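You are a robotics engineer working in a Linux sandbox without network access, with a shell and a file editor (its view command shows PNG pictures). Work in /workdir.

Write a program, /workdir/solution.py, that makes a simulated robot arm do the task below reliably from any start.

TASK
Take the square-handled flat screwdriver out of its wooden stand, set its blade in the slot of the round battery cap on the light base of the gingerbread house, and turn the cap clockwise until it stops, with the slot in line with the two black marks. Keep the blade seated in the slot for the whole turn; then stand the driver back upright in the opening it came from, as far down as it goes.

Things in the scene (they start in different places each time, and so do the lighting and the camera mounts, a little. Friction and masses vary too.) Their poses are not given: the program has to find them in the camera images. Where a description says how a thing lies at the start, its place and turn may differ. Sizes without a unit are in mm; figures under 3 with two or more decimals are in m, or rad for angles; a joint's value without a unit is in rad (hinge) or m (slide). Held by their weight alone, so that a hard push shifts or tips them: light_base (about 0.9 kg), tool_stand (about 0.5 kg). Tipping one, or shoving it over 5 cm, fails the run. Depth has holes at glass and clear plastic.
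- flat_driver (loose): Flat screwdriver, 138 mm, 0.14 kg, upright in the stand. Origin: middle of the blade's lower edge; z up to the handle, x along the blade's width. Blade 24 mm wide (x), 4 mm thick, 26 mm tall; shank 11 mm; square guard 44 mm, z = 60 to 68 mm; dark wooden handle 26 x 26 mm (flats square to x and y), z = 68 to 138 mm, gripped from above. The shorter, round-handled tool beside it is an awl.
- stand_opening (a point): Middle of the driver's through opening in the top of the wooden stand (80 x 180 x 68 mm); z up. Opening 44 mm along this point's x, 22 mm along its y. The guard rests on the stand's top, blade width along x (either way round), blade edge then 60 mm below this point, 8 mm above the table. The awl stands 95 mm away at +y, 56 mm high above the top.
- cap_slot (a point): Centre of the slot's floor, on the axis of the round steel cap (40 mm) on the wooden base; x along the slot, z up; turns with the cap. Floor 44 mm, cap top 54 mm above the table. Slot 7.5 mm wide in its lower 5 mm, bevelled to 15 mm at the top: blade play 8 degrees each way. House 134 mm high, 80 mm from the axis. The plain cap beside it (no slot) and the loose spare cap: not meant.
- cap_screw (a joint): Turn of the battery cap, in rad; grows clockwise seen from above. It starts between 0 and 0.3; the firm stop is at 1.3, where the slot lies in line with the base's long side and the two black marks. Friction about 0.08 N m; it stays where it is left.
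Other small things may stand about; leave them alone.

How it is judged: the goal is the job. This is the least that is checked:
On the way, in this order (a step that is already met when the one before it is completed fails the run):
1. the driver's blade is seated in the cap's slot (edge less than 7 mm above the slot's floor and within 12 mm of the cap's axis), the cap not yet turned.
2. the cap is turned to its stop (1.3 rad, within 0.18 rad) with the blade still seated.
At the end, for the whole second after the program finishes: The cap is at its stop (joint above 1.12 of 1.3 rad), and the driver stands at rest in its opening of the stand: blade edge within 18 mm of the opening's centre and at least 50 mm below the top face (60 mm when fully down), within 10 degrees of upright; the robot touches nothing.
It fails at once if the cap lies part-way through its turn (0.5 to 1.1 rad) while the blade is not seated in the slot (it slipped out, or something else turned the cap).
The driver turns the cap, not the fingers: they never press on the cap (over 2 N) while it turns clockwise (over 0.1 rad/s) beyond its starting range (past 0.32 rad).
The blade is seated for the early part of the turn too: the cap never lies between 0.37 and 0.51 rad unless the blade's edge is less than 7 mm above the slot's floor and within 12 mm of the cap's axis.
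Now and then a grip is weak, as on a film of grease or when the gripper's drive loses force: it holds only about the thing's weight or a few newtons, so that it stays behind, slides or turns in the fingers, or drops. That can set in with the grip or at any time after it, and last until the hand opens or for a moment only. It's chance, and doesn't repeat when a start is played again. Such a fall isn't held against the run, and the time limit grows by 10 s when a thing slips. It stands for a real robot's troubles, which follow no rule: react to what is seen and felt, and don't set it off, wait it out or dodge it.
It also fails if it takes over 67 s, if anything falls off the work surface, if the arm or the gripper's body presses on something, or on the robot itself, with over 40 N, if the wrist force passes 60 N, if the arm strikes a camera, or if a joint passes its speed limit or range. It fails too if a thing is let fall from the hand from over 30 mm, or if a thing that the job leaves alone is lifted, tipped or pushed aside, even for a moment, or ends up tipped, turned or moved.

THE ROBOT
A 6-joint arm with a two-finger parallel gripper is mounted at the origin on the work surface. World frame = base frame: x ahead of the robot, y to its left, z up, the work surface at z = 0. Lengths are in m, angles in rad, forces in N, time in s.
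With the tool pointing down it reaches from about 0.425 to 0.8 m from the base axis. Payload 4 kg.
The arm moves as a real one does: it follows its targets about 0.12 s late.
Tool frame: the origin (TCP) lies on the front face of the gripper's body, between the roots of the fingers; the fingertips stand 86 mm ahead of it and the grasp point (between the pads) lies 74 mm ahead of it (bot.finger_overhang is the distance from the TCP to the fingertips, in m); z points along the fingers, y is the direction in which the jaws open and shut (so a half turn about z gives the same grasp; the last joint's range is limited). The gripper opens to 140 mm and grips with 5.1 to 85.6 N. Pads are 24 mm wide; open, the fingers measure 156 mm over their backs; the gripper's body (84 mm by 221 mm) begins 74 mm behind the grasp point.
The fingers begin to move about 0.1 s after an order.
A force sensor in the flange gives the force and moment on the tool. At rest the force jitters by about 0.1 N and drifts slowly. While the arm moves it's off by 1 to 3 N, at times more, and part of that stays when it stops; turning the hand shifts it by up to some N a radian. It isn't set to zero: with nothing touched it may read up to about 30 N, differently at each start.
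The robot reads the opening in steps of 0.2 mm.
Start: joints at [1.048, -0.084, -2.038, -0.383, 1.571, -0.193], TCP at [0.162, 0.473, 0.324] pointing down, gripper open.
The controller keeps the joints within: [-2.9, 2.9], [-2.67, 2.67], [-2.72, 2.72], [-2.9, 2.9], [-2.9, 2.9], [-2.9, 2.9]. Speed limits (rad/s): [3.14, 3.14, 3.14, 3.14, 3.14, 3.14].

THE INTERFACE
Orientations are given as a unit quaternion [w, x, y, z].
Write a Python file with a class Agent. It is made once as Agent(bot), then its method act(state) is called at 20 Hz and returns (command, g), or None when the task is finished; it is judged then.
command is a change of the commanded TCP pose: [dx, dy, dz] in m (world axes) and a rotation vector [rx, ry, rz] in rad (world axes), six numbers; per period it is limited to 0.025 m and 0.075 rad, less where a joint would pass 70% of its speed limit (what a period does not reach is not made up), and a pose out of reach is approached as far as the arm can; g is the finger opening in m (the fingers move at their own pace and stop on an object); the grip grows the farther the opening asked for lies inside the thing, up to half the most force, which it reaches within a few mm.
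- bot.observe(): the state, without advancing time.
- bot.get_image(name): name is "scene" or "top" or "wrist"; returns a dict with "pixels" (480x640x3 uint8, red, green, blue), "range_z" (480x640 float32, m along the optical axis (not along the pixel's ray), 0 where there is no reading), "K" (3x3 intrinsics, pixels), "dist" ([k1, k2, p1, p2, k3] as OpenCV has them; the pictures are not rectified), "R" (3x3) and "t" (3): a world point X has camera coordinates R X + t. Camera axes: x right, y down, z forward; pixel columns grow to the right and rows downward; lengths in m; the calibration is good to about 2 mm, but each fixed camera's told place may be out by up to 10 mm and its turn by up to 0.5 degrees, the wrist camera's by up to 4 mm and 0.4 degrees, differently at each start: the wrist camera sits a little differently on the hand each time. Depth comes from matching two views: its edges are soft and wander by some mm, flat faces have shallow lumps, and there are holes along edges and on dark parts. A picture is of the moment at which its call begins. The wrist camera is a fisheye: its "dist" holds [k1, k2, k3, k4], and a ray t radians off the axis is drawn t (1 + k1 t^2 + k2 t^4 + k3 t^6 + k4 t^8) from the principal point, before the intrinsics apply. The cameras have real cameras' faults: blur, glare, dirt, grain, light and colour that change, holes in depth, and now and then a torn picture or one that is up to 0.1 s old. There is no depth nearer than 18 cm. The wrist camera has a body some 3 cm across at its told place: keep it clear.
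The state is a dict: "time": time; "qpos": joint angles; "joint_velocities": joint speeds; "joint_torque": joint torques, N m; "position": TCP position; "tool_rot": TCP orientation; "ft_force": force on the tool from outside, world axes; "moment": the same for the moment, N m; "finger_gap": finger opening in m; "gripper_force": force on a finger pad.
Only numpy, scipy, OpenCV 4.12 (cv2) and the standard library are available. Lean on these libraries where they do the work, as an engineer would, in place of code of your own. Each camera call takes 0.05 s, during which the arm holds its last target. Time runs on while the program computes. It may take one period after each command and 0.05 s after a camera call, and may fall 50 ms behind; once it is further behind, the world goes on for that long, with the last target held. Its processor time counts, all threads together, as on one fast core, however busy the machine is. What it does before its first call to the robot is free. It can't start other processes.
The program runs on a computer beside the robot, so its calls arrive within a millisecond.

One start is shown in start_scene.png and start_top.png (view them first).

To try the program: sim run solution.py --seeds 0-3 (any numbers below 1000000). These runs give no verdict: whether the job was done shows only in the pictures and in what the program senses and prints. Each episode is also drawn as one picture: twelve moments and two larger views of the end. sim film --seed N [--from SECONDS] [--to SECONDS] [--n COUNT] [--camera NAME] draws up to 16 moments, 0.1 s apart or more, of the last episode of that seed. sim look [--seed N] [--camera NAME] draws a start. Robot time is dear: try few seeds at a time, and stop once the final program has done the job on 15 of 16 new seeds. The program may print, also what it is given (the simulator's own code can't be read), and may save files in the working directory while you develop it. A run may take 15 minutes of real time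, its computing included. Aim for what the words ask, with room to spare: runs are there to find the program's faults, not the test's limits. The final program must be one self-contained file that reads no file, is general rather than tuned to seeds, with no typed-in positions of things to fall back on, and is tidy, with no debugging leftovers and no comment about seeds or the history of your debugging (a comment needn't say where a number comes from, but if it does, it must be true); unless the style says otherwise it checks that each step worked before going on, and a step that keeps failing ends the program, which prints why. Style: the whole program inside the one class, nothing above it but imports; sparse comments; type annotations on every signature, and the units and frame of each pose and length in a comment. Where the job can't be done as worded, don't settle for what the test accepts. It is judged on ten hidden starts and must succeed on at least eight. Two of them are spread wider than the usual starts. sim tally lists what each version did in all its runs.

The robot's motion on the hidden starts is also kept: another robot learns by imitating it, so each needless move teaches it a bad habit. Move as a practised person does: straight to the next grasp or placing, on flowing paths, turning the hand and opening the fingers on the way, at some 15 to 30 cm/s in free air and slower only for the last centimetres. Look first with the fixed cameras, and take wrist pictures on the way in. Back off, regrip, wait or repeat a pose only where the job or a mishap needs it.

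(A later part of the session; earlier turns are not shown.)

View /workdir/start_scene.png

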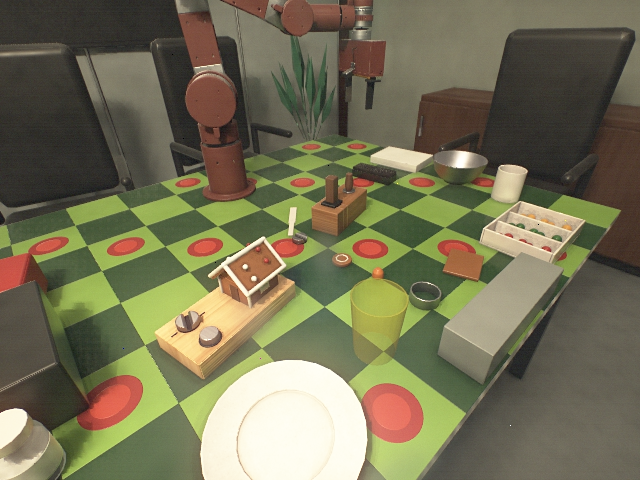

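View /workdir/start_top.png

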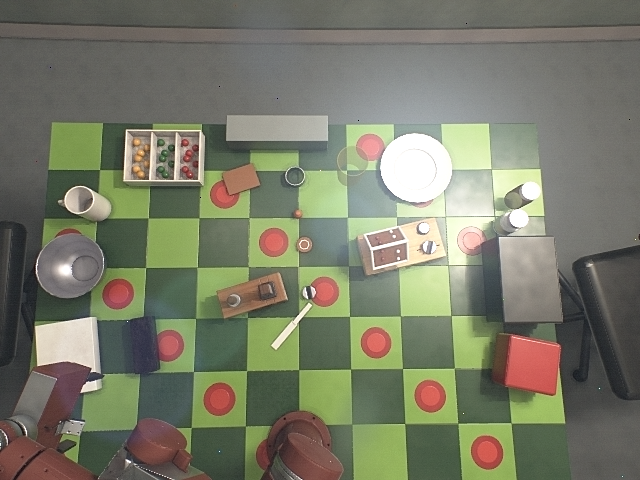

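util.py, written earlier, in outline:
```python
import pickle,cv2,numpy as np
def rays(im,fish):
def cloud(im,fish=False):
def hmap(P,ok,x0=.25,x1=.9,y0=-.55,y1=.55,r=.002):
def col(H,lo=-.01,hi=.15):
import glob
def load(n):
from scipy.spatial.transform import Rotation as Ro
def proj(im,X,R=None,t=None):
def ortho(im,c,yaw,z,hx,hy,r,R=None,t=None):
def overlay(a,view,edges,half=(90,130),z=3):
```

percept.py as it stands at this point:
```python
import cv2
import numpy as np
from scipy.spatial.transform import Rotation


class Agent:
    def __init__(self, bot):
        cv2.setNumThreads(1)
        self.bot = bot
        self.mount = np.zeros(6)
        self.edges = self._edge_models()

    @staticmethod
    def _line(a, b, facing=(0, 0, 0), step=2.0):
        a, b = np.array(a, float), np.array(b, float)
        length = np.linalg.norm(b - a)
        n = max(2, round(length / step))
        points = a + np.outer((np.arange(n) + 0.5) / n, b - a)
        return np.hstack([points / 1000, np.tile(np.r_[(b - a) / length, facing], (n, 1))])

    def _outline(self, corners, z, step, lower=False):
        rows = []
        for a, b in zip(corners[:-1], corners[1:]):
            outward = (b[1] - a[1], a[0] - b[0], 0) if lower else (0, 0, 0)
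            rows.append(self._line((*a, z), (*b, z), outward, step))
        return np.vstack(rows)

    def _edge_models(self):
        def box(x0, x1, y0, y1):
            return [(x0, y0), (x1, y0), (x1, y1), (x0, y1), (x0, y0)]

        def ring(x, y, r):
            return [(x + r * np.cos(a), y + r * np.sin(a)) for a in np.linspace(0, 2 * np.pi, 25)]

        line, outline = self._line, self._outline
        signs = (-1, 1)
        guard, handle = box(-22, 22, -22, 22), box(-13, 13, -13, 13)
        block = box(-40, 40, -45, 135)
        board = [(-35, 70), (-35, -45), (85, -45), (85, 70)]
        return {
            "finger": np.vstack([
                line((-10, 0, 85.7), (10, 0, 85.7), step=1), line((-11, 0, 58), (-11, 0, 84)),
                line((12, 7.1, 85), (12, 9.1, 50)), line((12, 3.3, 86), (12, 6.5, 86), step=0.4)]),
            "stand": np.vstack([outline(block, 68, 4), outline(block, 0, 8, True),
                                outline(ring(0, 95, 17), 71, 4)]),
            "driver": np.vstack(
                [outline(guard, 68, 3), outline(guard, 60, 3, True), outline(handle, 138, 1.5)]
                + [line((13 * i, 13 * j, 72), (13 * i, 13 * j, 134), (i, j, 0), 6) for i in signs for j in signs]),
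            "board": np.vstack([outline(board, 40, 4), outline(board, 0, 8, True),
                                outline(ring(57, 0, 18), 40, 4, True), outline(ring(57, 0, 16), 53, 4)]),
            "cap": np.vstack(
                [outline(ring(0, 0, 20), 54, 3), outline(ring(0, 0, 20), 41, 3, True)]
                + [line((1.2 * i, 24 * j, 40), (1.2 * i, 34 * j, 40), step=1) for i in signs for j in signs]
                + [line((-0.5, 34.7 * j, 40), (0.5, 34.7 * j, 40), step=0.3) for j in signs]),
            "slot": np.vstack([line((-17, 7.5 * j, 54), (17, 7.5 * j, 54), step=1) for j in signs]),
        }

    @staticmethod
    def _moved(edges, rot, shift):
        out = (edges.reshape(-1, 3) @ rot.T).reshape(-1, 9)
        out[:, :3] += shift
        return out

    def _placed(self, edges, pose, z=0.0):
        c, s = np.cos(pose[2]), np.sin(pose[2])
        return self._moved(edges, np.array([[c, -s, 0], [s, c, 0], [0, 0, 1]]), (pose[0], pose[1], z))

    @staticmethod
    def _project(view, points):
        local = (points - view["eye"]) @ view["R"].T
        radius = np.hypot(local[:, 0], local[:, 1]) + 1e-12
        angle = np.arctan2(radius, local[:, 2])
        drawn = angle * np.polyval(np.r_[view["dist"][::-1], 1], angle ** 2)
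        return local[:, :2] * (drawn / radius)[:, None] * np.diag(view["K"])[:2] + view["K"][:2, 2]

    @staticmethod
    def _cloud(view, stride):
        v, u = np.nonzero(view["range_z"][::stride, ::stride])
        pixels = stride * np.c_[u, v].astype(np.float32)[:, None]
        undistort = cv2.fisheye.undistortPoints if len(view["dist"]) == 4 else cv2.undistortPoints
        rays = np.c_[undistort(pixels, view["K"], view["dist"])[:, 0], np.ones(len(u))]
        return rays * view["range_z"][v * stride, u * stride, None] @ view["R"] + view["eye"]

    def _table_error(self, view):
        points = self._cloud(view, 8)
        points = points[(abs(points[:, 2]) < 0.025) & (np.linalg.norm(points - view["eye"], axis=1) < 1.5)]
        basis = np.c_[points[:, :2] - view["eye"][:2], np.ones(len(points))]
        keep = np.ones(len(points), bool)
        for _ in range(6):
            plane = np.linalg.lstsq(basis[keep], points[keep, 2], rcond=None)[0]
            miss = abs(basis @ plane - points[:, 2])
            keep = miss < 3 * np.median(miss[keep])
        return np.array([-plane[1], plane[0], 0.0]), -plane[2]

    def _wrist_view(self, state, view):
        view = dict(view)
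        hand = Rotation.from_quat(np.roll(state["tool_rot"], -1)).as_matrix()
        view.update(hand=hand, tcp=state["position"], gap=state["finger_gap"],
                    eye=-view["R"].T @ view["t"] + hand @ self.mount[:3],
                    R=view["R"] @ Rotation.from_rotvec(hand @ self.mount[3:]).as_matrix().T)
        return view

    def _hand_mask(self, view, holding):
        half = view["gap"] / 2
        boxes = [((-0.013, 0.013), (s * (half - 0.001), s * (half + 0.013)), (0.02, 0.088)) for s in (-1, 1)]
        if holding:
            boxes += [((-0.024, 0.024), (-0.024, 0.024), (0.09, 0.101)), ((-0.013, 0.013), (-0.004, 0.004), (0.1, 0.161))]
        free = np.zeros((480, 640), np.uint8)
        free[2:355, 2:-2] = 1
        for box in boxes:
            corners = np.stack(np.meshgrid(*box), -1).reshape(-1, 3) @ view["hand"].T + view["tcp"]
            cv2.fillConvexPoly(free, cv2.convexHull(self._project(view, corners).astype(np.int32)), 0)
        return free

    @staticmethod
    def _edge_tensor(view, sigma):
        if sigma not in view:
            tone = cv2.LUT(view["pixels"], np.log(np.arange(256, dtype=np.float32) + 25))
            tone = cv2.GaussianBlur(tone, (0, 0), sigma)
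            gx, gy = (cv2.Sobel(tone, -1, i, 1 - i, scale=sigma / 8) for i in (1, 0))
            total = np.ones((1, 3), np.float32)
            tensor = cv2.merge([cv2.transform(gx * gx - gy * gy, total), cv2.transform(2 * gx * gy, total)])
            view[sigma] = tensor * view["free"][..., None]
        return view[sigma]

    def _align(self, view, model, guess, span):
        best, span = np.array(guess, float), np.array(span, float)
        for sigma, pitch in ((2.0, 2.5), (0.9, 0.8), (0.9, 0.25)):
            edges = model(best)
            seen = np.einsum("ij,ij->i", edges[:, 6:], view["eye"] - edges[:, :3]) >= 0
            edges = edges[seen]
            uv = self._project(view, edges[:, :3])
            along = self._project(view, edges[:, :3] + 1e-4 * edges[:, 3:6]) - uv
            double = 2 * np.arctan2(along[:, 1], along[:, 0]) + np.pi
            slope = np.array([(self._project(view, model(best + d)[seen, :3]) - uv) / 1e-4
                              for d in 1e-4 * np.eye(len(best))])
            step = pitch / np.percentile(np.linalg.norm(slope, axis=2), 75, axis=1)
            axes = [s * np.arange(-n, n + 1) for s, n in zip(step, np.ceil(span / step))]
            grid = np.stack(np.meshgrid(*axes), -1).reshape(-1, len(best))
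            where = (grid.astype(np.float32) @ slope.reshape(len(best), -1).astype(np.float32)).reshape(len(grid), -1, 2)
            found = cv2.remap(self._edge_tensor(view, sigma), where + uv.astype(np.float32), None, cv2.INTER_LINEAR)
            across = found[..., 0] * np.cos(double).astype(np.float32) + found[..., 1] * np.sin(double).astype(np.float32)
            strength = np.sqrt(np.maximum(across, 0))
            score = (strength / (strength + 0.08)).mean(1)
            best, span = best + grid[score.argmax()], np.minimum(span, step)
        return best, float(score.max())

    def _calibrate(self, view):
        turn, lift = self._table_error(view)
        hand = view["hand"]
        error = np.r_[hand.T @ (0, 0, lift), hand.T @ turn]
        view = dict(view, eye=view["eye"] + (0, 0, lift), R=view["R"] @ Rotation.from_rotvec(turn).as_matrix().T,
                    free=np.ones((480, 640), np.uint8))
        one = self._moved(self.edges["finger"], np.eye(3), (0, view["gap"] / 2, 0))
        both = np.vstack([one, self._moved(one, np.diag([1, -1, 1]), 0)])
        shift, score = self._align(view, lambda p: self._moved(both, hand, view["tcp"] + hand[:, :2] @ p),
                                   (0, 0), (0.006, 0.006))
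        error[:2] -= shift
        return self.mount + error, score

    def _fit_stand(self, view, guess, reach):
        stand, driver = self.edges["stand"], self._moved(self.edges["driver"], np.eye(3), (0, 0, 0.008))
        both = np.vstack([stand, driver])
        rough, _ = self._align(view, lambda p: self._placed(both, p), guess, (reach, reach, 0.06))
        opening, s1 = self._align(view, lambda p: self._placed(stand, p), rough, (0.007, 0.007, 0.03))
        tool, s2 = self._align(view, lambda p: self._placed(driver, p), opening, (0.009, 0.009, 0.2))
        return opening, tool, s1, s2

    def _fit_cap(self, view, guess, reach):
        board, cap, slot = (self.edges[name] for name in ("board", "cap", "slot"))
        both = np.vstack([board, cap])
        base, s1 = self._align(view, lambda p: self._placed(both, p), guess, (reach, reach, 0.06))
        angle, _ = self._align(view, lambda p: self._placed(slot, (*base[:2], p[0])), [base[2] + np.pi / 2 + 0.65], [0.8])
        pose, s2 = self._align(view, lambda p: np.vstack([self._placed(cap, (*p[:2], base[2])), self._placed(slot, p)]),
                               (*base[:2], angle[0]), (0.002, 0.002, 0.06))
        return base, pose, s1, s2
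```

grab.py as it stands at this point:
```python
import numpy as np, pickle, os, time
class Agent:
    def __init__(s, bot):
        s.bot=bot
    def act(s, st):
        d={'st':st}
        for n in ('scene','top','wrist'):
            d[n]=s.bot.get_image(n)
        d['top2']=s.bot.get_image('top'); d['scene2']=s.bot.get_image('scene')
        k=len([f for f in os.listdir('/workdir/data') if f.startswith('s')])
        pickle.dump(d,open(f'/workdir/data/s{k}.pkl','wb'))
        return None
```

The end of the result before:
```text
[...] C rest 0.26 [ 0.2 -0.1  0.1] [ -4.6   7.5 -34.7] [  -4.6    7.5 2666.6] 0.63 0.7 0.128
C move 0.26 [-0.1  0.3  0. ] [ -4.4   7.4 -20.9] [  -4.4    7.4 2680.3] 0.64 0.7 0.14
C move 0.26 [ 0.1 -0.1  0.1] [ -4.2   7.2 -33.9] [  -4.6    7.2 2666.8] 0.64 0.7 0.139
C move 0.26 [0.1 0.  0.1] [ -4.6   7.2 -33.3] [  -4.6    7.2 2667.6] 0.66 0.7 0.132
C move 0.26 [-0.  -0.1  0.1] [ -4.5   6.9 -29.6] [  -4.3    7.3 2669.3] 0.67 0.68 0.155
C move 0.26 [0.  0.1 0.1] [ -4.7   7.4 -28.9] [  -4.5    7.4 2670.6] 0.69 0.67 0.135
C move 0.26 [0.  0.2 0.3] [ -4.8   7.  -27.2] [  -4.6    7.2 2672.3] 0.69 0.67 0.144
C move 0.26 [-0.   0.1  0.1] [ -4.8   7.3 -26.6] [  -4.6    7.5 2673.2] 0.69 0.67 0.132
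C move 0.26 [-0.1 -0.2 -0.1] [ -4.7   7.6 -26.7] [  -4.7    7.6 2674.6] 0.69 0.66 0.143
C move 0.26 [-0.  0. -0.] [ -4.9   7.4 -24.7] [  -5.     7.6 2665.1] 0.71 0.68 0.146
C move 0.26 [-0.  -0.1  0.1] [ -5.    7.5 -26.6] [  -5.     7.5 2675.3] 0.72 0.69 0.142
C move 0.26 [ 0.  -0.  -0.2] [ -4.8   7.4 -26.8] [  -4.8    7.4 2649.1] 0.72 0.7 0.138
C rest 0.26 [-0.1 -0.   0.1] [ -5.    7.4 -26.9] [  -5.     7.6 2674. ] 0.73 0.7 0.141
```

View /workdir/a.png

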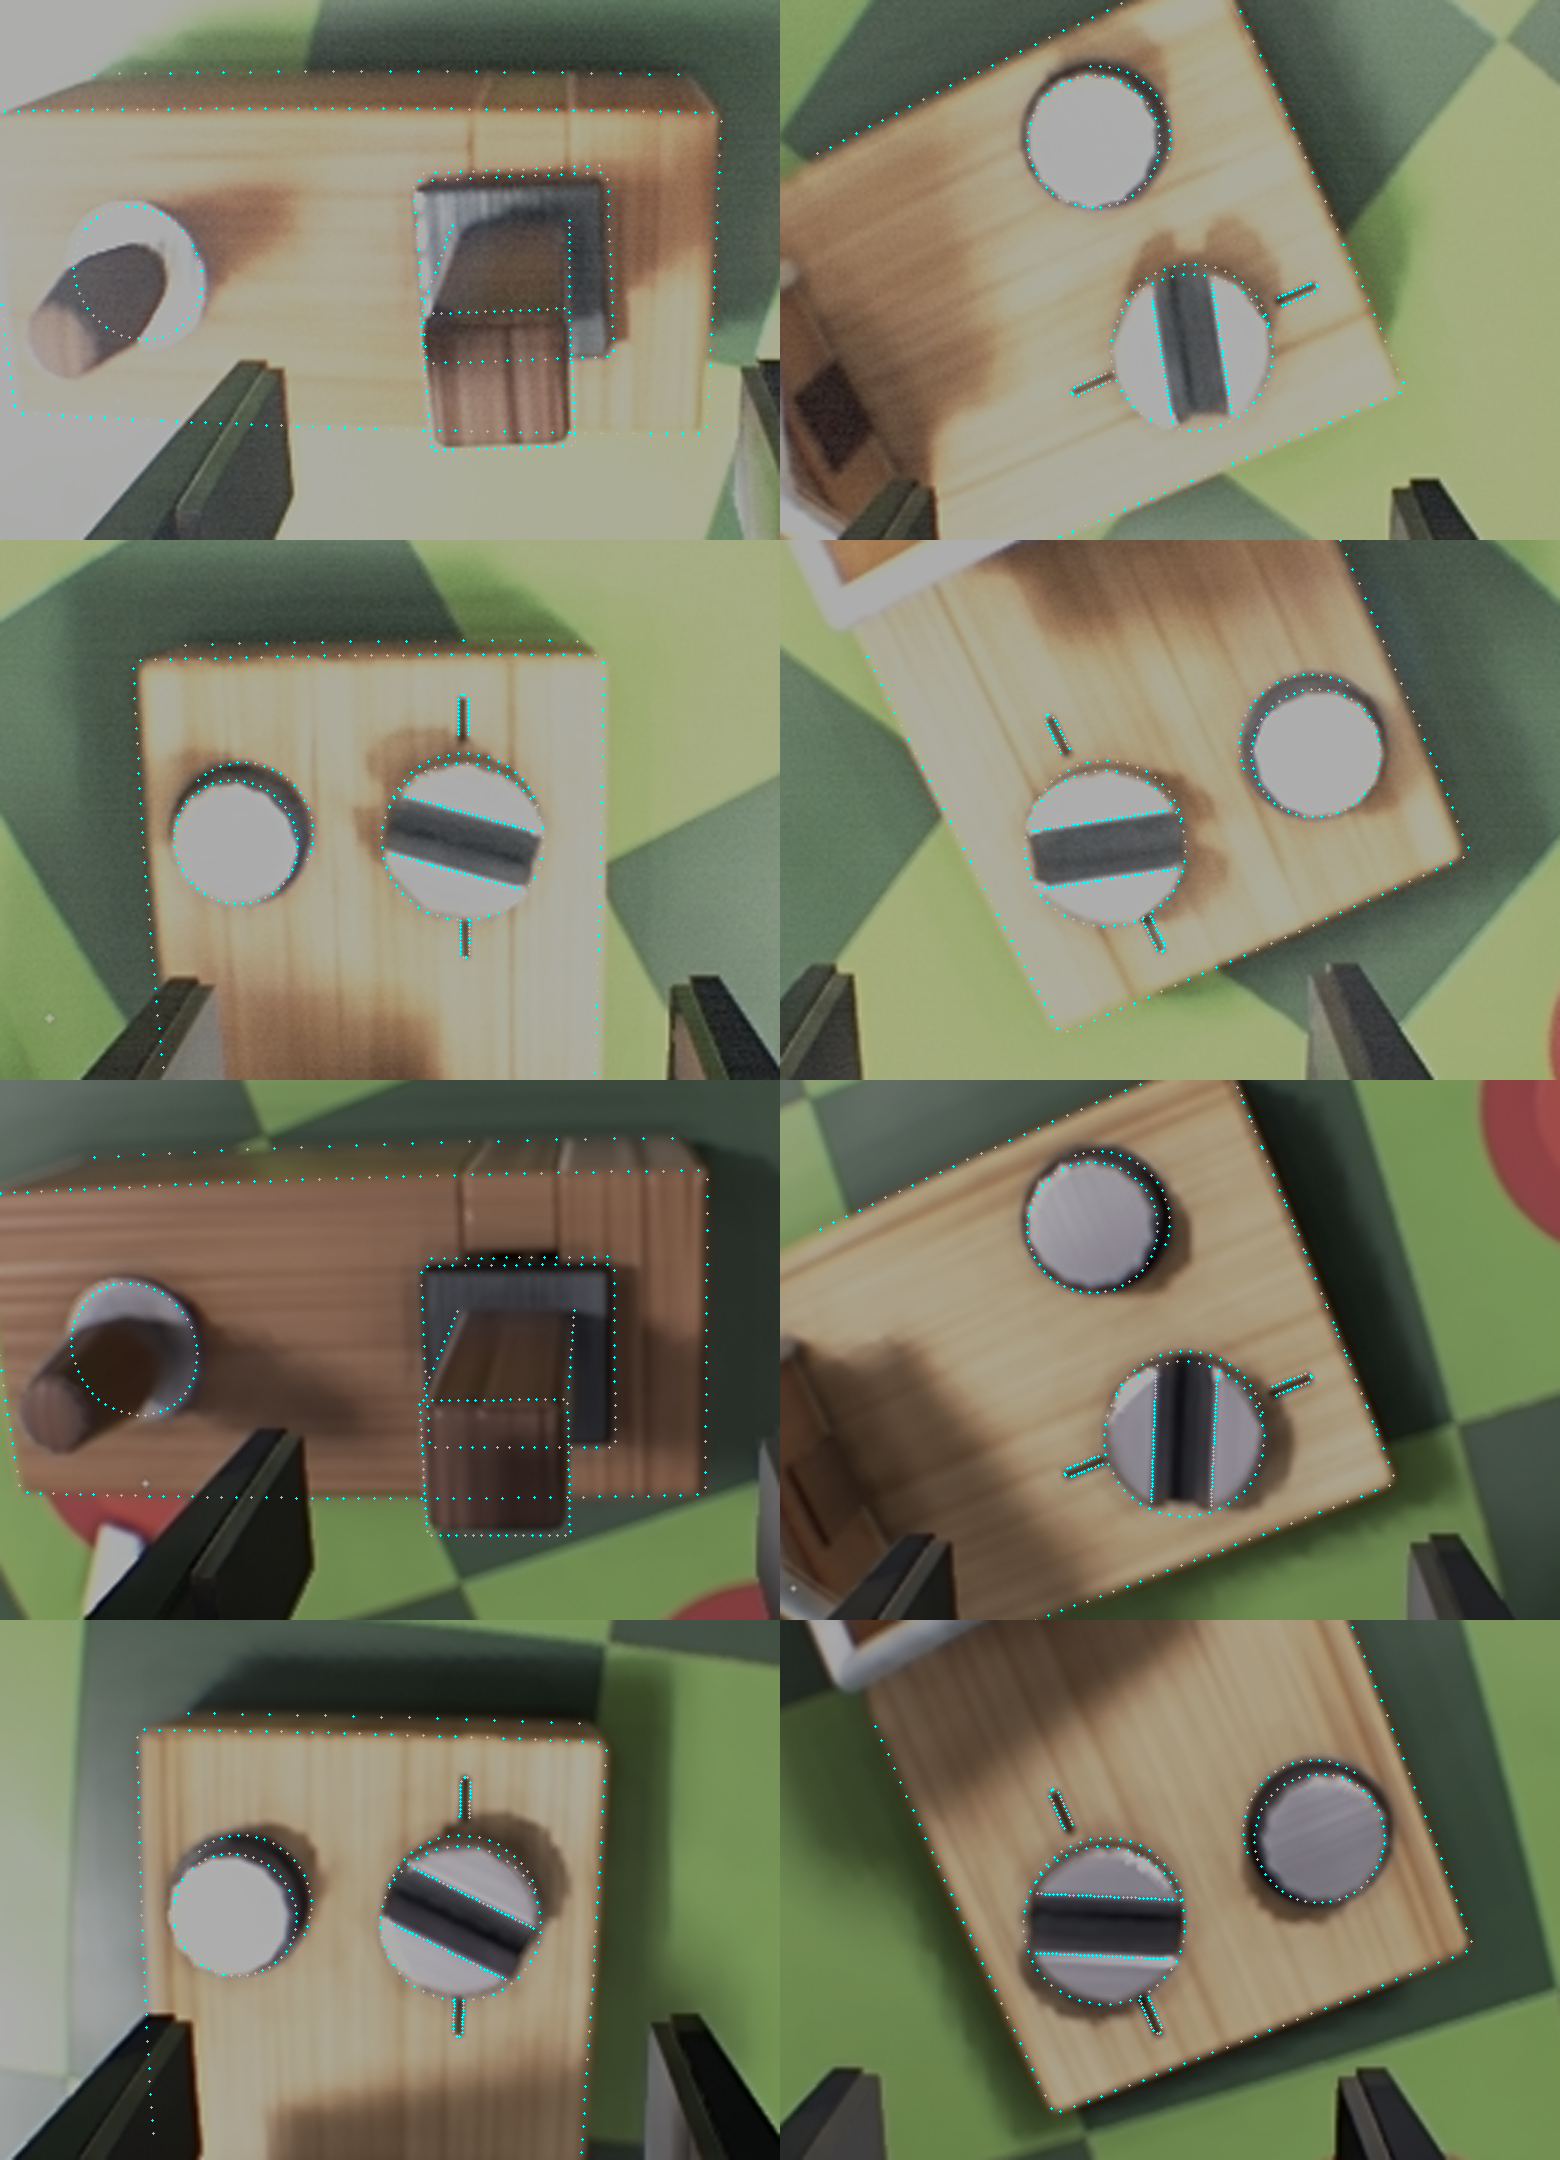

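```bash
cd /workdir; python3 - <<'E'
s=open('percept.py').read()
s=s.replace('guard, handle = box(-22, 22, -22, 22), box(-13, 13, -13, 13)','guard, handle = box(-21.5, 21.5, -21.5, 21.5), box(-12.4, 12.4, -12.4, 12.4)')
s=s.replace('outline(guard, 68, 3), outline(guard, 60, 3, True), outline(handle, 138, 1.5)','outline(guard, 67.5, 3), outline(guard, 60.5, 3, True), outline(handle, 137.3, 1.5)')
s=s.replace('line((13 * i, 13 * j, 72), (13 * i, 13 * j, 134), (i, j, 0), 6)','line((12.4 * i, 12.4 * j, 72), (12.4 * i, 12.4 * j, 134), (i, j, 0), 6)')
s=s.replace('outline(ring(57, 0, 18), 40, 4, True), outline(ring(57, 0, 16), 53, 4)','outline(ring(57, 0, 18.5), 41, 4, True), outline(ring(57, 0, 15.5), 54, 4)')
open('percept.py','w').write(s)
E
OMP_NUM_THREADS=1 python3 v.py | grep ^S; OMP_NUM_THREADS=1 python3 -m cProfile -s tottime v.py | grep -A14 tottime
```

```text
S move 0.33 [ 159.6 -105.8   -1.4] [ -5.8  -1.5 -21.6] [-4.5  3.3 28.6] 0.37 0.44 0.155
S move 0.33 [111.1 -73.6  -1.9] [ -6.3  -0.6 -21.5] [ -4.3   1.5 119.4] 0.4 0.43 0.146
S move 0.33 [ 43.8 -28.4  -1.8] [ -6.1  -0.2 -18.9] [-4.3  2.9 10.3] 0.4 0.48 0.126
S rest 0.33 [ 0.5 -1.  -0.7] [ -6.5   0.1 -14.8] [-4.1  2.8 16. ] 0.41 0.5 0.127
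S move 0.31 [ -10.1   -3.6 -225.9] [ -6.2   0.  -17.6] [-4.1  2.8 23.9] 0.37 0.49 0.127
S rest 0.26 [-2.8  0.  -5.1] [ -6.7   0.3 -17.4] [-3.5  3.  26.3] 0.32 0.52 0.16
S move 0.29 [ 13.6   3.7 226.4] [ -6.5   0.  -17.7] [-3.5  3.  29.4] 0.36 0.47 0.17
S rest 0.33 [2.1 0.1 4.3] [ -6.5   0.  -15.3] [-4.3  2.9 17.9] 0.4 0.51 0.163
S move 0.33 [ -2.7 -50.8  -1.6] [ -6.   -0.2 -14.9] [-4.1  2.5 75.1] 0.4 0.48 0.166
S move 0.33 [  -3.1 -117.     1.7] [ -6.3  -0.2 -18.8] [ -4.5   2.1 135. ] 0.37 0.39 0.16
S move 0.33 [  -5.1 -168.7    1.7] [ -5.7  -1.2 -15. ] [-3.   1.9 33.7] 0.34 0.43 0.158
S move 0.33 [  58.2 -154.2   -2. ] [-0.7  8.3  6.8] [-1.3  8.9 57.7] 0.54 0.38 0.13
S move 0.33 [  43.3 -116.3   -2.1] [-0.2  8.5 13.9] [-2.9 11.  22.8] 0.5 0.43 0.107
S move 0.33 [ 26.  -70.3  -2.2] [-0.2 10.   5. ] [-3.7 11.2  5. ] 0.47 0.46 0.158
S rest 0.33 [-0.1 -0.8 -0.5] [ 0.3 10.1  8.4] [-4.7  9.5 -0.8] 0.48 0.45 0.166
S move 0.31 [  -8.4    5.4 -221.1] [0.1 9.9 6.1] [-1.3  8.4 14.7] 0.36 0.42 0.152
S rest 0.26 [-1.5  2.  -3.3] [-0.6  9.8 16.6] [-2.7  9.4 10.8] 0.4 0.51 0.176
S move 0.29 [ 11.4  -7.9 221.8] [-0.5  9.5 22.3] [-3.7  9.7 22.3] 0.41 0.46 0.149
S rest 0.33 [ 1.6 -0.7  3.3] [0.2 9.8 8.9] [-3.4 10.6 95.1] 0.48 0.46 0.154
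S move 0.33 [14.4 59.8  0.2] [ 0.  10.1  8.9] [-3.3 10.6 30.9] 0.47 0.44 0.154
S move 0.33 [ 33.4 137.4   0.8] [-0.4 10.  10.8] [ -4.   10.7 -24.1] 0.46 0.41 0.152
S move 0.33 [ 46.2 191.    0.8] [-0.5 10.7 11.4] [ -4.6  11.2 -32.4] 0.48 0.37 0.149
   ncalls  tottime  percall  cumtime  percall filename:lineno(function)
      618    1.931    0.003    4.642    0.008 percept.py:115(_edge_tensor)
      206    1.921    0.009    9.789    0.048 percept.py:126(_align)
      618    1.905    0.003    1.905    0.003 {remap}
      140    1.133    0.008    1.133    0.008 {GaussianBlur}
      280    0.932    0.003    0.932    0.003 {Sobel}
      140    0.451    0.003    0.451    0.003 {LUT}
       97    0.331    0.003    0.331    0.003 {built-in method _pickle.load}
     3006    0.268    0.000    0.561    0.000 percept.py:68(_project)
        1    0.239    0.239    0.239    0.239 {imwrite}
        1    0.206    0.206   12.018   12.018 v.py:1(<module>)
      280    0.139    0.000    0.139    0.000 {transform}
     5594    0.125    0.000    0.125    0.000 {method 'reduce' of 'numpy.ufunc' objects}
     2790    0.118    0.000    0.127    0.000 percept.py:58(_moved)
     3006    0.100    0.000    0.131    0.000 _polynomial_impl.py:711(polyval)
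```

```bash
cd /workdir; python3 - <<'E'
s=open('percept.py').read()
i=s.index("    @staticmethod\n    def _edge_tensor"); j=s.index("    def _align")
s=s[:i]+'''    @staticmethod
    def _edge_tensor(view, sigma, window):
        tone = cv2.LUT(view["pixels"][window], np.log(np.arange(256, dtype=np.float32) + 25))
        tone = cv2.GaussianBlur(tone, (0, 0), sigma)
        gx, gy = (cv2.Sobel(tone, -1, i, 1 - i, scale=sigma / 8) for i in (1, 0))
        total = np.ones((1, 3), np.float32)
        free = view["free"][window]
        return cv2.merge([cv2.transform(gx * gx - gy * gy, total) * free, cv2.transform(gx * gy, 2 * total) * free])

'''+s[j:]
s=s.replace('''            found = cv2.remap(self._edge_tensor(view, sigma), where + uv.astype(np.float32), None, cv2.INTER_LINEAR)
''','''            margin = abs(where[::7]).max() + 8
            low = np.clip(uv.min(0) - margin, 0, (630, 470)).astype(int)
            high = np.maximum(uv.max(0) + margin, low + 8).astype(int)
            tensor = self._edge_tensor(view, sigma, np.s_[low[1]:high[1], low[0]:high[0]])
            found = cv2.remap(tensor, where + (uv - low).astype(np.float32), None, cv2.INTER_LINEAR)
''')
s=s.replace('''        self.edges = self._edge_models()
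''','''        self.edges = self._edge_models()
        self.templates = {kind: self._height_templates(kind) for kind in ("stand", "base")}
        self.script = self._job()
        self.state = {}
        self.opening = 0.14
        self.moves = []
''')
s+='''
    CELL = 0.005
    CORNER = np.array([0.15, -0.7])
    GRASP = 0.074
    HOLD = 0.088
    CARRY = 0.155
    DT = 0.05

    @staticmethod
    def _bands(height):
        limits = (-0.5, 0.02, 0.056, 0.085, 0.17)
        return np.dstack([(height > a) & (height <= b) for a, b in zip(limits, limits[1:])]).astype(np.float32)

    def _height_templates(self, kind):
        u, v = np.mgrid[-32:33, -32:33] * self.CELL * 1000
        templates = []
        for yaw in np.radians(np.arange(0, 360, 2)):
            x, y = np.cos(yaw) * u + np.sin(yaw) * v, np.cos(yaw) * v - np.sin(yaw) * u
            wide, long, tall = (40, 90, 68) if kind == "stand" else (60, 120, 40)
            outside = np.maximum(abs(x) - wide, abs(y) - long)
            height = np.select([outside <= 0, (outside > 6) & (outside <= 18)], [tall, 0.0], -1000.0)
            if kind == "stand":
                height[np.maximum(abs(x), abs(y + 45)) < 13] = 146
                height[np.hypot(x, y - 50) < 11] = 124
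            else:
                height = np.where((abs(x) < 52) & (abs(y - 57) < 52), 134 - abs(x), height)
            known = height >= 0
            templates.append((2 * self._bands(height / 1000) - 1) * known[..., None] / np.float32(known.sum()))
        return templates

    def _level_cloud(self, camera):
        view = self.bot.get_image(camera)
        view["eye"] = -view["R"].T @ view["t"]
        turn, lift = self._table_error(view)
        view["eye"][2] += lift
        view["R"] = view["R"] @ Rotation.from_rotvec(turn).as_matrix().T
        return self._cloud(view, 1)

    def _match(self, bands, kind):
        def peak(image, template):
            _, score, _, (col, row) = cv2.minMaxLoc(cv2.matchTemplate(image, template, cv2.TM_CCORR))
            return score, row, col

        templates = self.templates[kind]
        coarse = bands[::2, ::2]
        _, row, col, k = max((*peak(coarse, templates[k][::2, ::2]), k) for k in range(0, 180, 6))
        top, left = max(2 * row - 4, 0), max(2 * col - 4, 0)
        near = bands[top:top + 73, left:left + 73]
        score, row, col, k = max((*peak(near, templates[i % 180]), i) for i in range(k - 5, k + 6))
        centre = self.CORNER + self.CELL * np.array([top + row + 32, left + col + 32])
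        return np.r_[centre, np.radians((2 * k + 180) % 360 - 180)], score

    def _height_map(self, points):
        height = np.full((170, 280), -1, np.float32)
        cells = np.rint((points[:, :2] - self.CORNER) / self.CELL).astype(int)
        inside = np.all((cells >= 0) & (cells < height.shape), axis=1)
        np.maximum.at(height, tuple(cells[inside].T), points[inside, 2].astype(np.float32))
        return height

    def _survey(self):
        found = {}
        for camera, least in (("top", 0.5), ("top", 0.45), ("scene", 0.3), ("top", 0.3)):
            bands = self._bands(self._height_map(self._level_cloud(camera)))
            for kind, offset in (("stand", (0, -0.045)), ("base", (-0.025, -0.075))):
                if kind not in found:
                    pose, score = self._match(bands, kind)
                    self.note("survey", camera, kind, pose, score)
                    if score > least:
                        pose[:2] += Rotation.from_euler("z", pose[2]).apply((*offset, 0))[:2]
                        found[kind] = pose
            if len(found) == 2:
                return found["stand"], found["base"]
        raise RuntimeError("the stand and the light base were not both found")

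    def note(self, *a):
        pass

    @staticmethod
    def _hand(pose):
        return Rotation.from_euler("xyz", (np.pi, pose[4], pose[3]))

    def _measured(self):
        hand = Rotation.from_quat(np.roll(self.state["tool_rot"], -1))
        _, pitch, yaw = hand.as_euler("xyz")
        return np.r_[self.state["position"] + hand.apply((0, 0, self.GRASP)), yaw, pitch]

    def _planned(self, time):
        pose = self.goal.copy()
        for start, duration, ramp, change in self.moves:
            t = np.clip(time - start, 0, duration)
            up, down = min(t, ramp), np.clip(t - duration + ramp, 0, ramp)
            eased = (up - down) / 2 - ramp * (np.sin(np.pi * up / ramp) - np.sin(np.pi * down / ramp)) / (2 * np.pi)
            pose -= change * (1 - (t - up + eased) / (duration - ramp))
        return pose

    def _move(self, xy=None, z=None, yaw=None, pitch=None, speed=0.28, spin=1.0, ramp=0.45, start=0.0, end=0.0):
        target = self.goal.copy()
        for index, value in ((np.s_[:2], xy), (2, z), (3, yaw), (4, pitch)):
            if value is not None:
                target[index] = value
        change = target - self.goal
        start = max(start, self.now)
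        duration = max(ramp + max(np.linalg.norm(change[:3]) / speed, np.linalg.norm(change[3:]) / spin, ramp), end - start)
        self.moves = [m for m in self.moves if m[0] + m[1] > self.now - 1] + [(start, duration, ramp, change)]
        self.goal = target
        return start + duration

    def _halt(self, pose):
        self.moves, self.goal = [], pose

    def _until(self, time):
        while self.now < time:
            yield

    def act(self, state):
        self.state, self.now = state, state["time"]
        try:
            self.lead = next(self.script) or 0.0
        except StopIteration:
            return None
        except RuntimeError as error:
            print("Stopped:", error)
            return None
        self.now = self.bot.observe()["time"]
        return self._command(self._planned(self.now + self.DT + self.lead)), self.opening

    def _command(self, pose):
        hand = self._hand(pose)
        tcp = pose[:3] - hand.apply((0, 0, self.GRASP))
        self.sent.append((self.now, self.tcp, self.rot))
        if self.free_air and len(self.sent) > 7:
            _, old_tcp, old_rot = self.sent[-8]
            rot = Rotation.from_quat(np.roll(self.state["tool_rot"], -1))
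            still = abs(self.tcp - old_tcp) < 0.0005
            shift = 0.15 * still * (self.state["position"] - self.tcp)
            still = abs((self.rot * old_rot.inv()).as_rotvec()) < 0.003
            twist = Rotation.from_rotvec(0.1 * still * (rot * self.rot.inv()).as_rotvec())
            self.tcp, self.rot = self.tcp + shift, twist * self.rot
            self.sent = [(t, p + shift, twist * r) for t, p, r in self.sent[-8:]]
        step, turn = tcp - self.tcp, (hand * self.rot.inv()).as_rotvec()
        share = 1 / max(1, np.linalg.norm(step) / 0.0245, np.linalg.norm(turn) / 0.074)
        self.tcp, self.rot = self.tcp + share * step, Rotation.from_rotvec(share * turn) * self.rot
        return share * np.r_[step, turn]

    def _snap(self, holding):
        state = self.bot.observe()
        view = self._wrist_view(state, self.bot.get_image("wrist"))
        view["free"] = self._hand_mask(view, holding)
        self.now = self.bot.observe()["time"]
        return view

    def _look(self, holding):
        yield self.DT / 2
        return self._snap(holding)

    def _nearest_yaw(self, yaw, xy, turn=0.0):
        options = yaw + np.pi * np.arange(-3, 4)
        bearing = np.arctan2(xy[1], xy[0])
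        options = options[(abs(bearing - options) < 2.7) & (abs(bearing - options - turn) < 2.7)]
        return options[abs(options - self.goal[3]).argmin()]

    def _home_in(self, fit, arrival, holding, what):
        fits = []
        yield from self._until(arrival - 0.75)
        for _ in range(10):
            view = yield from self._look(holding)
            result = fit(view)
            if result is not None:
                agree = [f for f in fits if np.linalg.norm((f - result)[:2]) < 0.002]
                if agree:
                    return (agree[-1] + 2 * result) / 3
                fits.append(result)
            yield from self._until(self.now + 0.1)
        raise RuntimeError(f"the wrist camera could not find the {what}")

    def _press(self, z, speed):
        self.free_air = False
        zero = np.median(self.forces[-8:], axis=0)
        end = self._move(z=z, speed=speed, ramp=0.1)
        while self.now < end + 0.15:
            yield
            if self.state["ft_force"][2] - zero[2] > 4:
                pose = self.goal.copy()
                pose[2] = self._measured()[2]
                self._halt(pose)
                return True
        return False

    def _job(self):
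        self.goal = self._measured()
        self.tcp, self.rot = self.state["position"].copy(), Rotation.from_quat(np.roll(self.state["tool_rot"], -1))
        self.sent, self.free_air, self.forces = [], True, []
        self.stand, self.base = self._survey()
        self.mount, score = self._calibrate(self._snap(False))
        self.note("mount", self.mount * 1000, score)
        self.now = self.bot.observe()["time"]
        self._move(pitch=0.0)
        yaw = self._nearest_yaw(self.stand[2], self.stand)
        arrival = self._move(self.stand[:2], 0.215, yaw)
        yield from self._until(self.now + 0.5)
        self.opening = 0.06

        def find_driver(view):
            opening, tool, s1, s2 = self._fit_stand(view, self.stand, 0.02)
            self.note("stand", opening * 1000, tool * 1000, s1, s2)
            return np.r_[opening, tool] if min(s1, s2) > 0.25 else None
        found = yield from self._home_in(find_driver, arrival, False, "driver")
        self.stand = found[:3]
        self._move(found[3:5], yaw=self._nearest_yaw(found[5], self.stand), ramp=0.2)
        end = self._move(z=0.008 + self.HOLD, speed=0.2, ramp=0.4, start=arrival - 0.3)
        yield from self._until(end - 0.55)
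        view = yield from self._look(False)
        find_driver(view)
        yield from self._until(end - 0.05)
        self.free_air = False
        self.opening = 0.015
        while self.state["gripper_force"] < 20 and self.now < end + 1.5:
            yield
        view = yield from self._look(True)
        self.note("grip", self.state["finger_gap"], self.state["gripper_force"])
        top = self._move(z=self.CARRY + self.HOLD, speed=0.25, ramp=0.35)
        yield from self._until(self.now + 0.35)
        view = yield from self._look(True)
        self.free_air = True
        yaw = self._nearest_yaw(self.base[2] + np.pi / 2 + 1.15, self.base, -1.5)
        arrival = self._move(self.base[:2], yaw=yaw, start=top - 0.4)

        def find_cap(view):
            base, slot, s1, s2 = self._fit_cap(view, self.base, 0.02)
            self.note("cap", base * 1000, slot * 1000, s1, s2)
            return np.r_[slot, base[2]] if min(s1, s2) > 0.25 else None
        found = yield from self._home_in(find_cap, arrival, True, "cap")
        self._move(found[:2], yaw=self._nearest_yaw(found[2], found, -1.5), ramp=0.2)
        end = self._move(z=0.056 + self.HOLD, speed=0.18, ramp=0.4, start=arrival - 0.3)
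        yield from self._until(end - 0.6)
        view = yield from self._look(True)
        find_cap(view)
        yield from self._until(end - 0.1)
        touched = yield from self._press(0.040 + self.HOLD, 0.012)
        self.note("touch", touched, self.goal[2] - self.HOLD)
        view = yield from self._look(True)
        left = found[2] - found[3] - np.pi / 2 + 0.147
        final = self.goal[3] - left
        zero = self.state["moment"][2]
        end = self._move(yaw=final + 0.12, spin=0.8, ramp=0.3)
        end = self._move(yaw=final - 0.1, spin=0.15, ramp=0.15, start=end - 0.2)
        while self.now < end and self.state["moment"][2] - zero < 0.22:
            yield
        self.note("stop", self._measured()[3] - final, self.state["moment"][2] - zero)
        pose = self.goal.copy()
        pose[3] = self._measured()[3]
        self._halt(pose)
        end = self._move(yaw=pose[3] + 0.1, ramp=0.15)
        top = self._move(z=self.CARRY + self.HOLD, speed=0.22, ramp=0.35, start=end - 0.1)
        yield from self._until(end + 0.25)
        view = yield from self._look(True)
        self.free_air = True
        arrival = self._move(self.stand[:2], yaw=self._nearest_yaw(self.stand[2], self.stand), start=top - 0.3, spin=1.2)
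        yield from self._until(top + 0.1)
        view = yield from self._look(True)
        find_cap(view)
        yield from self._until(arrival - 0.5)
        view = yield from self._look(True)
        end = self._move(z=0.013 + self.HOLD, speed=0.16, ramp=0.4, start=arrival - 0.3)
        yield from self._until(end - 0.1)
        touched = yield from self._press(0.003 + self.HOLD, 0.012)
        self.note("touch", touched, self.goal[2] - self.HOLD)
        self.opening = 0.06
        while self.state["finger_gap"] < 0.036:
            yield
        end = self._move(z=0.19, speed=0.22, ramp=0.35)
        yield from self._until(end)
        find_driver(self._snap(False))
'''
s=s.replace('''        self.state, self.now = state, state["time"]
''','''        self.state, self.now = state, state["time"]
        self.forces = getattr(self, "forces", []) + [state["ft_force"]]
''')
open('proto.py','w').write(s)
E
cat > devtail.py <<'E'


import os, pickle
Base = Agent
class Bot:
    def __init__(s, bot): s.bot=bot; s.pics=[]; s.finger_overhang=bot.finger_overhang
    def observe(s): return s.bot.observe()
    def get_image(s, n):
        st=s.bot.observe(); im=s.bot.get_image(n); s.pics.append((n,st,dict(im))); return im
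class Agent(Base):
    def __init__(s, bot):
        super().__init__(Bot(bot)); s.log=[]; s.notes=[]
    def note(s,*a):
        t=f"{s.bot.observe()['time']:.2f} #{len(s.bot.pics)-1} "+' '.join(np.array2string(x,precision=3 if abs(x).max()<10 else 1,suppress_small=True) if isinstance(x,np.ndarray) else f'{x:.4f}' if isinstance(x,float) else str(x) for x in a)
        s.notes.append(t); print(t)
    def act(s, st):
        try: r=super().act(st)
        except Exception:
            import traceback; traceback.print_exc(); r=None
        if r is not None: s.log.append((st,s._planned(s.now),r))
        if r is None:
            k=len([f for f in os.listdir('/workdir/data') if f.startswith('r')]); os.mkdir(f'/workdir/data/r{k}'); print('saved',f'r{k}','t',st['time'])
            pickle.dump(dict(log=s.log,notes=s.notes,mount=s.mount),open(f'/workdir/data/r{k}/log.pkl','wb'))
            for i,p in enumerate(s.bot.pics): pickle.dump(p,open(f'/workdir/data/r{k}/p{i:03}.pkl','wb'))
        return r
E
cat > v.py <<'E'
from util import *
import proto,time
class B:
    def get_image(s,n): return dict(d[n])
a=proto.Agent(B())
for k in range(12):
    d=pickle.load(open(f'data/s{k}.pkl','rb'));
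    for n in('top','scene'):
        t=time.process_time();b=a._bands(a._height_map(a._level_cloud(n)));t1=time.process_time()-t;print(k,n,*[np.r_[a._match(b,q)].round(3) for q in('stand','base')],round(t1,2),round(time.process_time()-t,2))
E
OMP_NUM_THREADS=1 python3 v.py; cat proto.py devtail.py > dev.py; sim run dev.py --seeds 3-3
```

```text
0 top [0.535 0.27  0.209 0.619] [ 0.58  -0.285 -0.454  0.761] 0.21 0.61
0 scene [0.53  0.26  0.244 0.463] [ 0.58  -0.29  -0.489  0.676] 0.14 0.52
1 top [ 0.53   0.335 -0.454  0.708] [ 0.61  -0.245 -0.419  0.761] 0.14 0.5
1 scene [0.53  0.335 2.723 0.528] [ 0.605 -0.245 -0.419  0.626] 0.1 0.39
2 top [ 0.53  -0.29   3.072  0.643] [0.605 0.245 0.489 0.732] 0.11 0.4
2 scene [ 0.54  -0.3    3.037  0.689] [0.61  0.23  0.454 0.718] 0.1 0.39
3 top [ 0.45  -0.165 -0.349  0.751] [0.55  0.295 0.07  0.786] 0.11 0.48
3 scene [ 0.445 -0.165 -0.349  0.666] [0.55  0.295 0.105 0.565] 0.11 0.48
4 top [ 0.535  0.15  -0.314  0.706] [ 0.54  -0.305 -0.419  0.797] 0.1 0.4
4 scene [ 0.535  0.145 -0.314  0.619] [ 0.545 -0.305 -0.419  0.673] 0.1 0.4
5 top [ 0.48  -0.16  -0.454  0.752] [ 0.58   0.155 -0.209  0.78 ] 0.1 0.39
5 scene [ 0.485 -0.16  -0.419  0.676] [ 0.575  0.15  -0.209  0.603] 0.1 0.4
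6 top [ 0.55  -0.115 -2.793  0.696] [ 0.57   0.15  -0.279  0.801] 0.1 0.4
6 scene [ 0.555 -0.11   0.314  0.62 ] [ 0.58   0.155 -0.279  0.606] 0.1 0.38
7 top [ 0.66   0.205 -0.175  0.631] [ 0.625 -0.14  -0.105  0.789] 0.11 0.4
7 scene [ 0.665  0.195 -0.175  0.604] [ 0.63  -0.145 -0.105  0.598] 0.09 0.37
8 top [ 0.455  0.32  -0.105  0.734] [ 0.535 -0.14   0.314  0.786] 0.12 0.51
8 scene [ 0.46   0.325 -0.14   0.51 ] [ 0.54  -0.135  0.279  0.653] 0.12 0.51
9 top [ 0.555 -0.21   0.419  0.725] [0.46  0.365 0.279 0.77 ] 0.13 0.52
9 scene [ 0.535 -0.21  -2.723  0.617] [0.44  0.355 0.314 0.499] 0.12 0.51
10 top [0.62  0.26  0.349 0.647] [ 0.495 -0.265 -0.349  0.813] 0.14 0.52
10 scene [0.62  0.27  0.349 0.544] [ 0.495 -0.255 -0.349  0.654] 0.12 0.51
11 top [ 0.495  0.35  -0.384  0.723] [ 0.475 -0.345 -0.489  0.725] 0.13 0.5
11 scene [ 0.495  0.345 -0.349  0.539] [ 0.475 -0.35  -0.489  0.65 ] 0.12 0.49
seed 3: ran (17.87 s, 0.33 s of it while the program computed)
  peaks (forces smoothed over 0.04 s; joint_speed as a share of its limit): {'wrist_N': 6.93, 'joint_speed': 0.53}
  printed:
    0.05 #0 survey top stand [ 0.45  -0.17  -0.349] 0.7606
    0.15 #0 survey top base [0.55  0.295 0.07 ] 0.7734
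    0.20 #1 mount [ 0.535 -0.271  1.51  -1.605  1.799  0.017] 0.7568
    2.76 #2 stand [ 432.  -209.5 -356.4] [ 430.8 -207.5 -355.7] 0.4801 0.4020
    2.91 #3 stand [ 432.8 -208.7 -354.5] [ 431.5 -207.7 -373.2] 0.5412 0.4548
    3.62 #4 stand [ 433.5 -207.5 -345.6] [ 431.3 -207.2 -345.6] 0.3853 0.5210
    4.33 #5 grip 0.0258 42.7943
    6.28 #7 cap [534.5 219.6  78.8] [ 534.6  219.6 2787.8] 0.5653 0.5550
    6.47 #8 cap [534.4 220.   79.4] [ 534.2  220.2 2758.3] 0.5799 0.5609
    7.08 #9 cap [533.8 219.8  69.8] [ 533.9  220.  2751.7] 0.5888 0.5152
    8.38 #9 touch True 0.0511
    11.62 #10 stop -0.0915 0.1266
    12.88 #12 cap [536.6 221.2  74.4] [536.6 220.8 695.9] 0.2922 0.0818
    15.53 #13 touch True 0.0152
    16.57 #14 stand [ 434.  -207.2 -349.5] [ 431.3 -208.4 -324.1] 0.3989 0.4944
    saved r0 t 16.475
seed 3 drawn, picture: /workdir/pics/film_17_3.png
1 run
```

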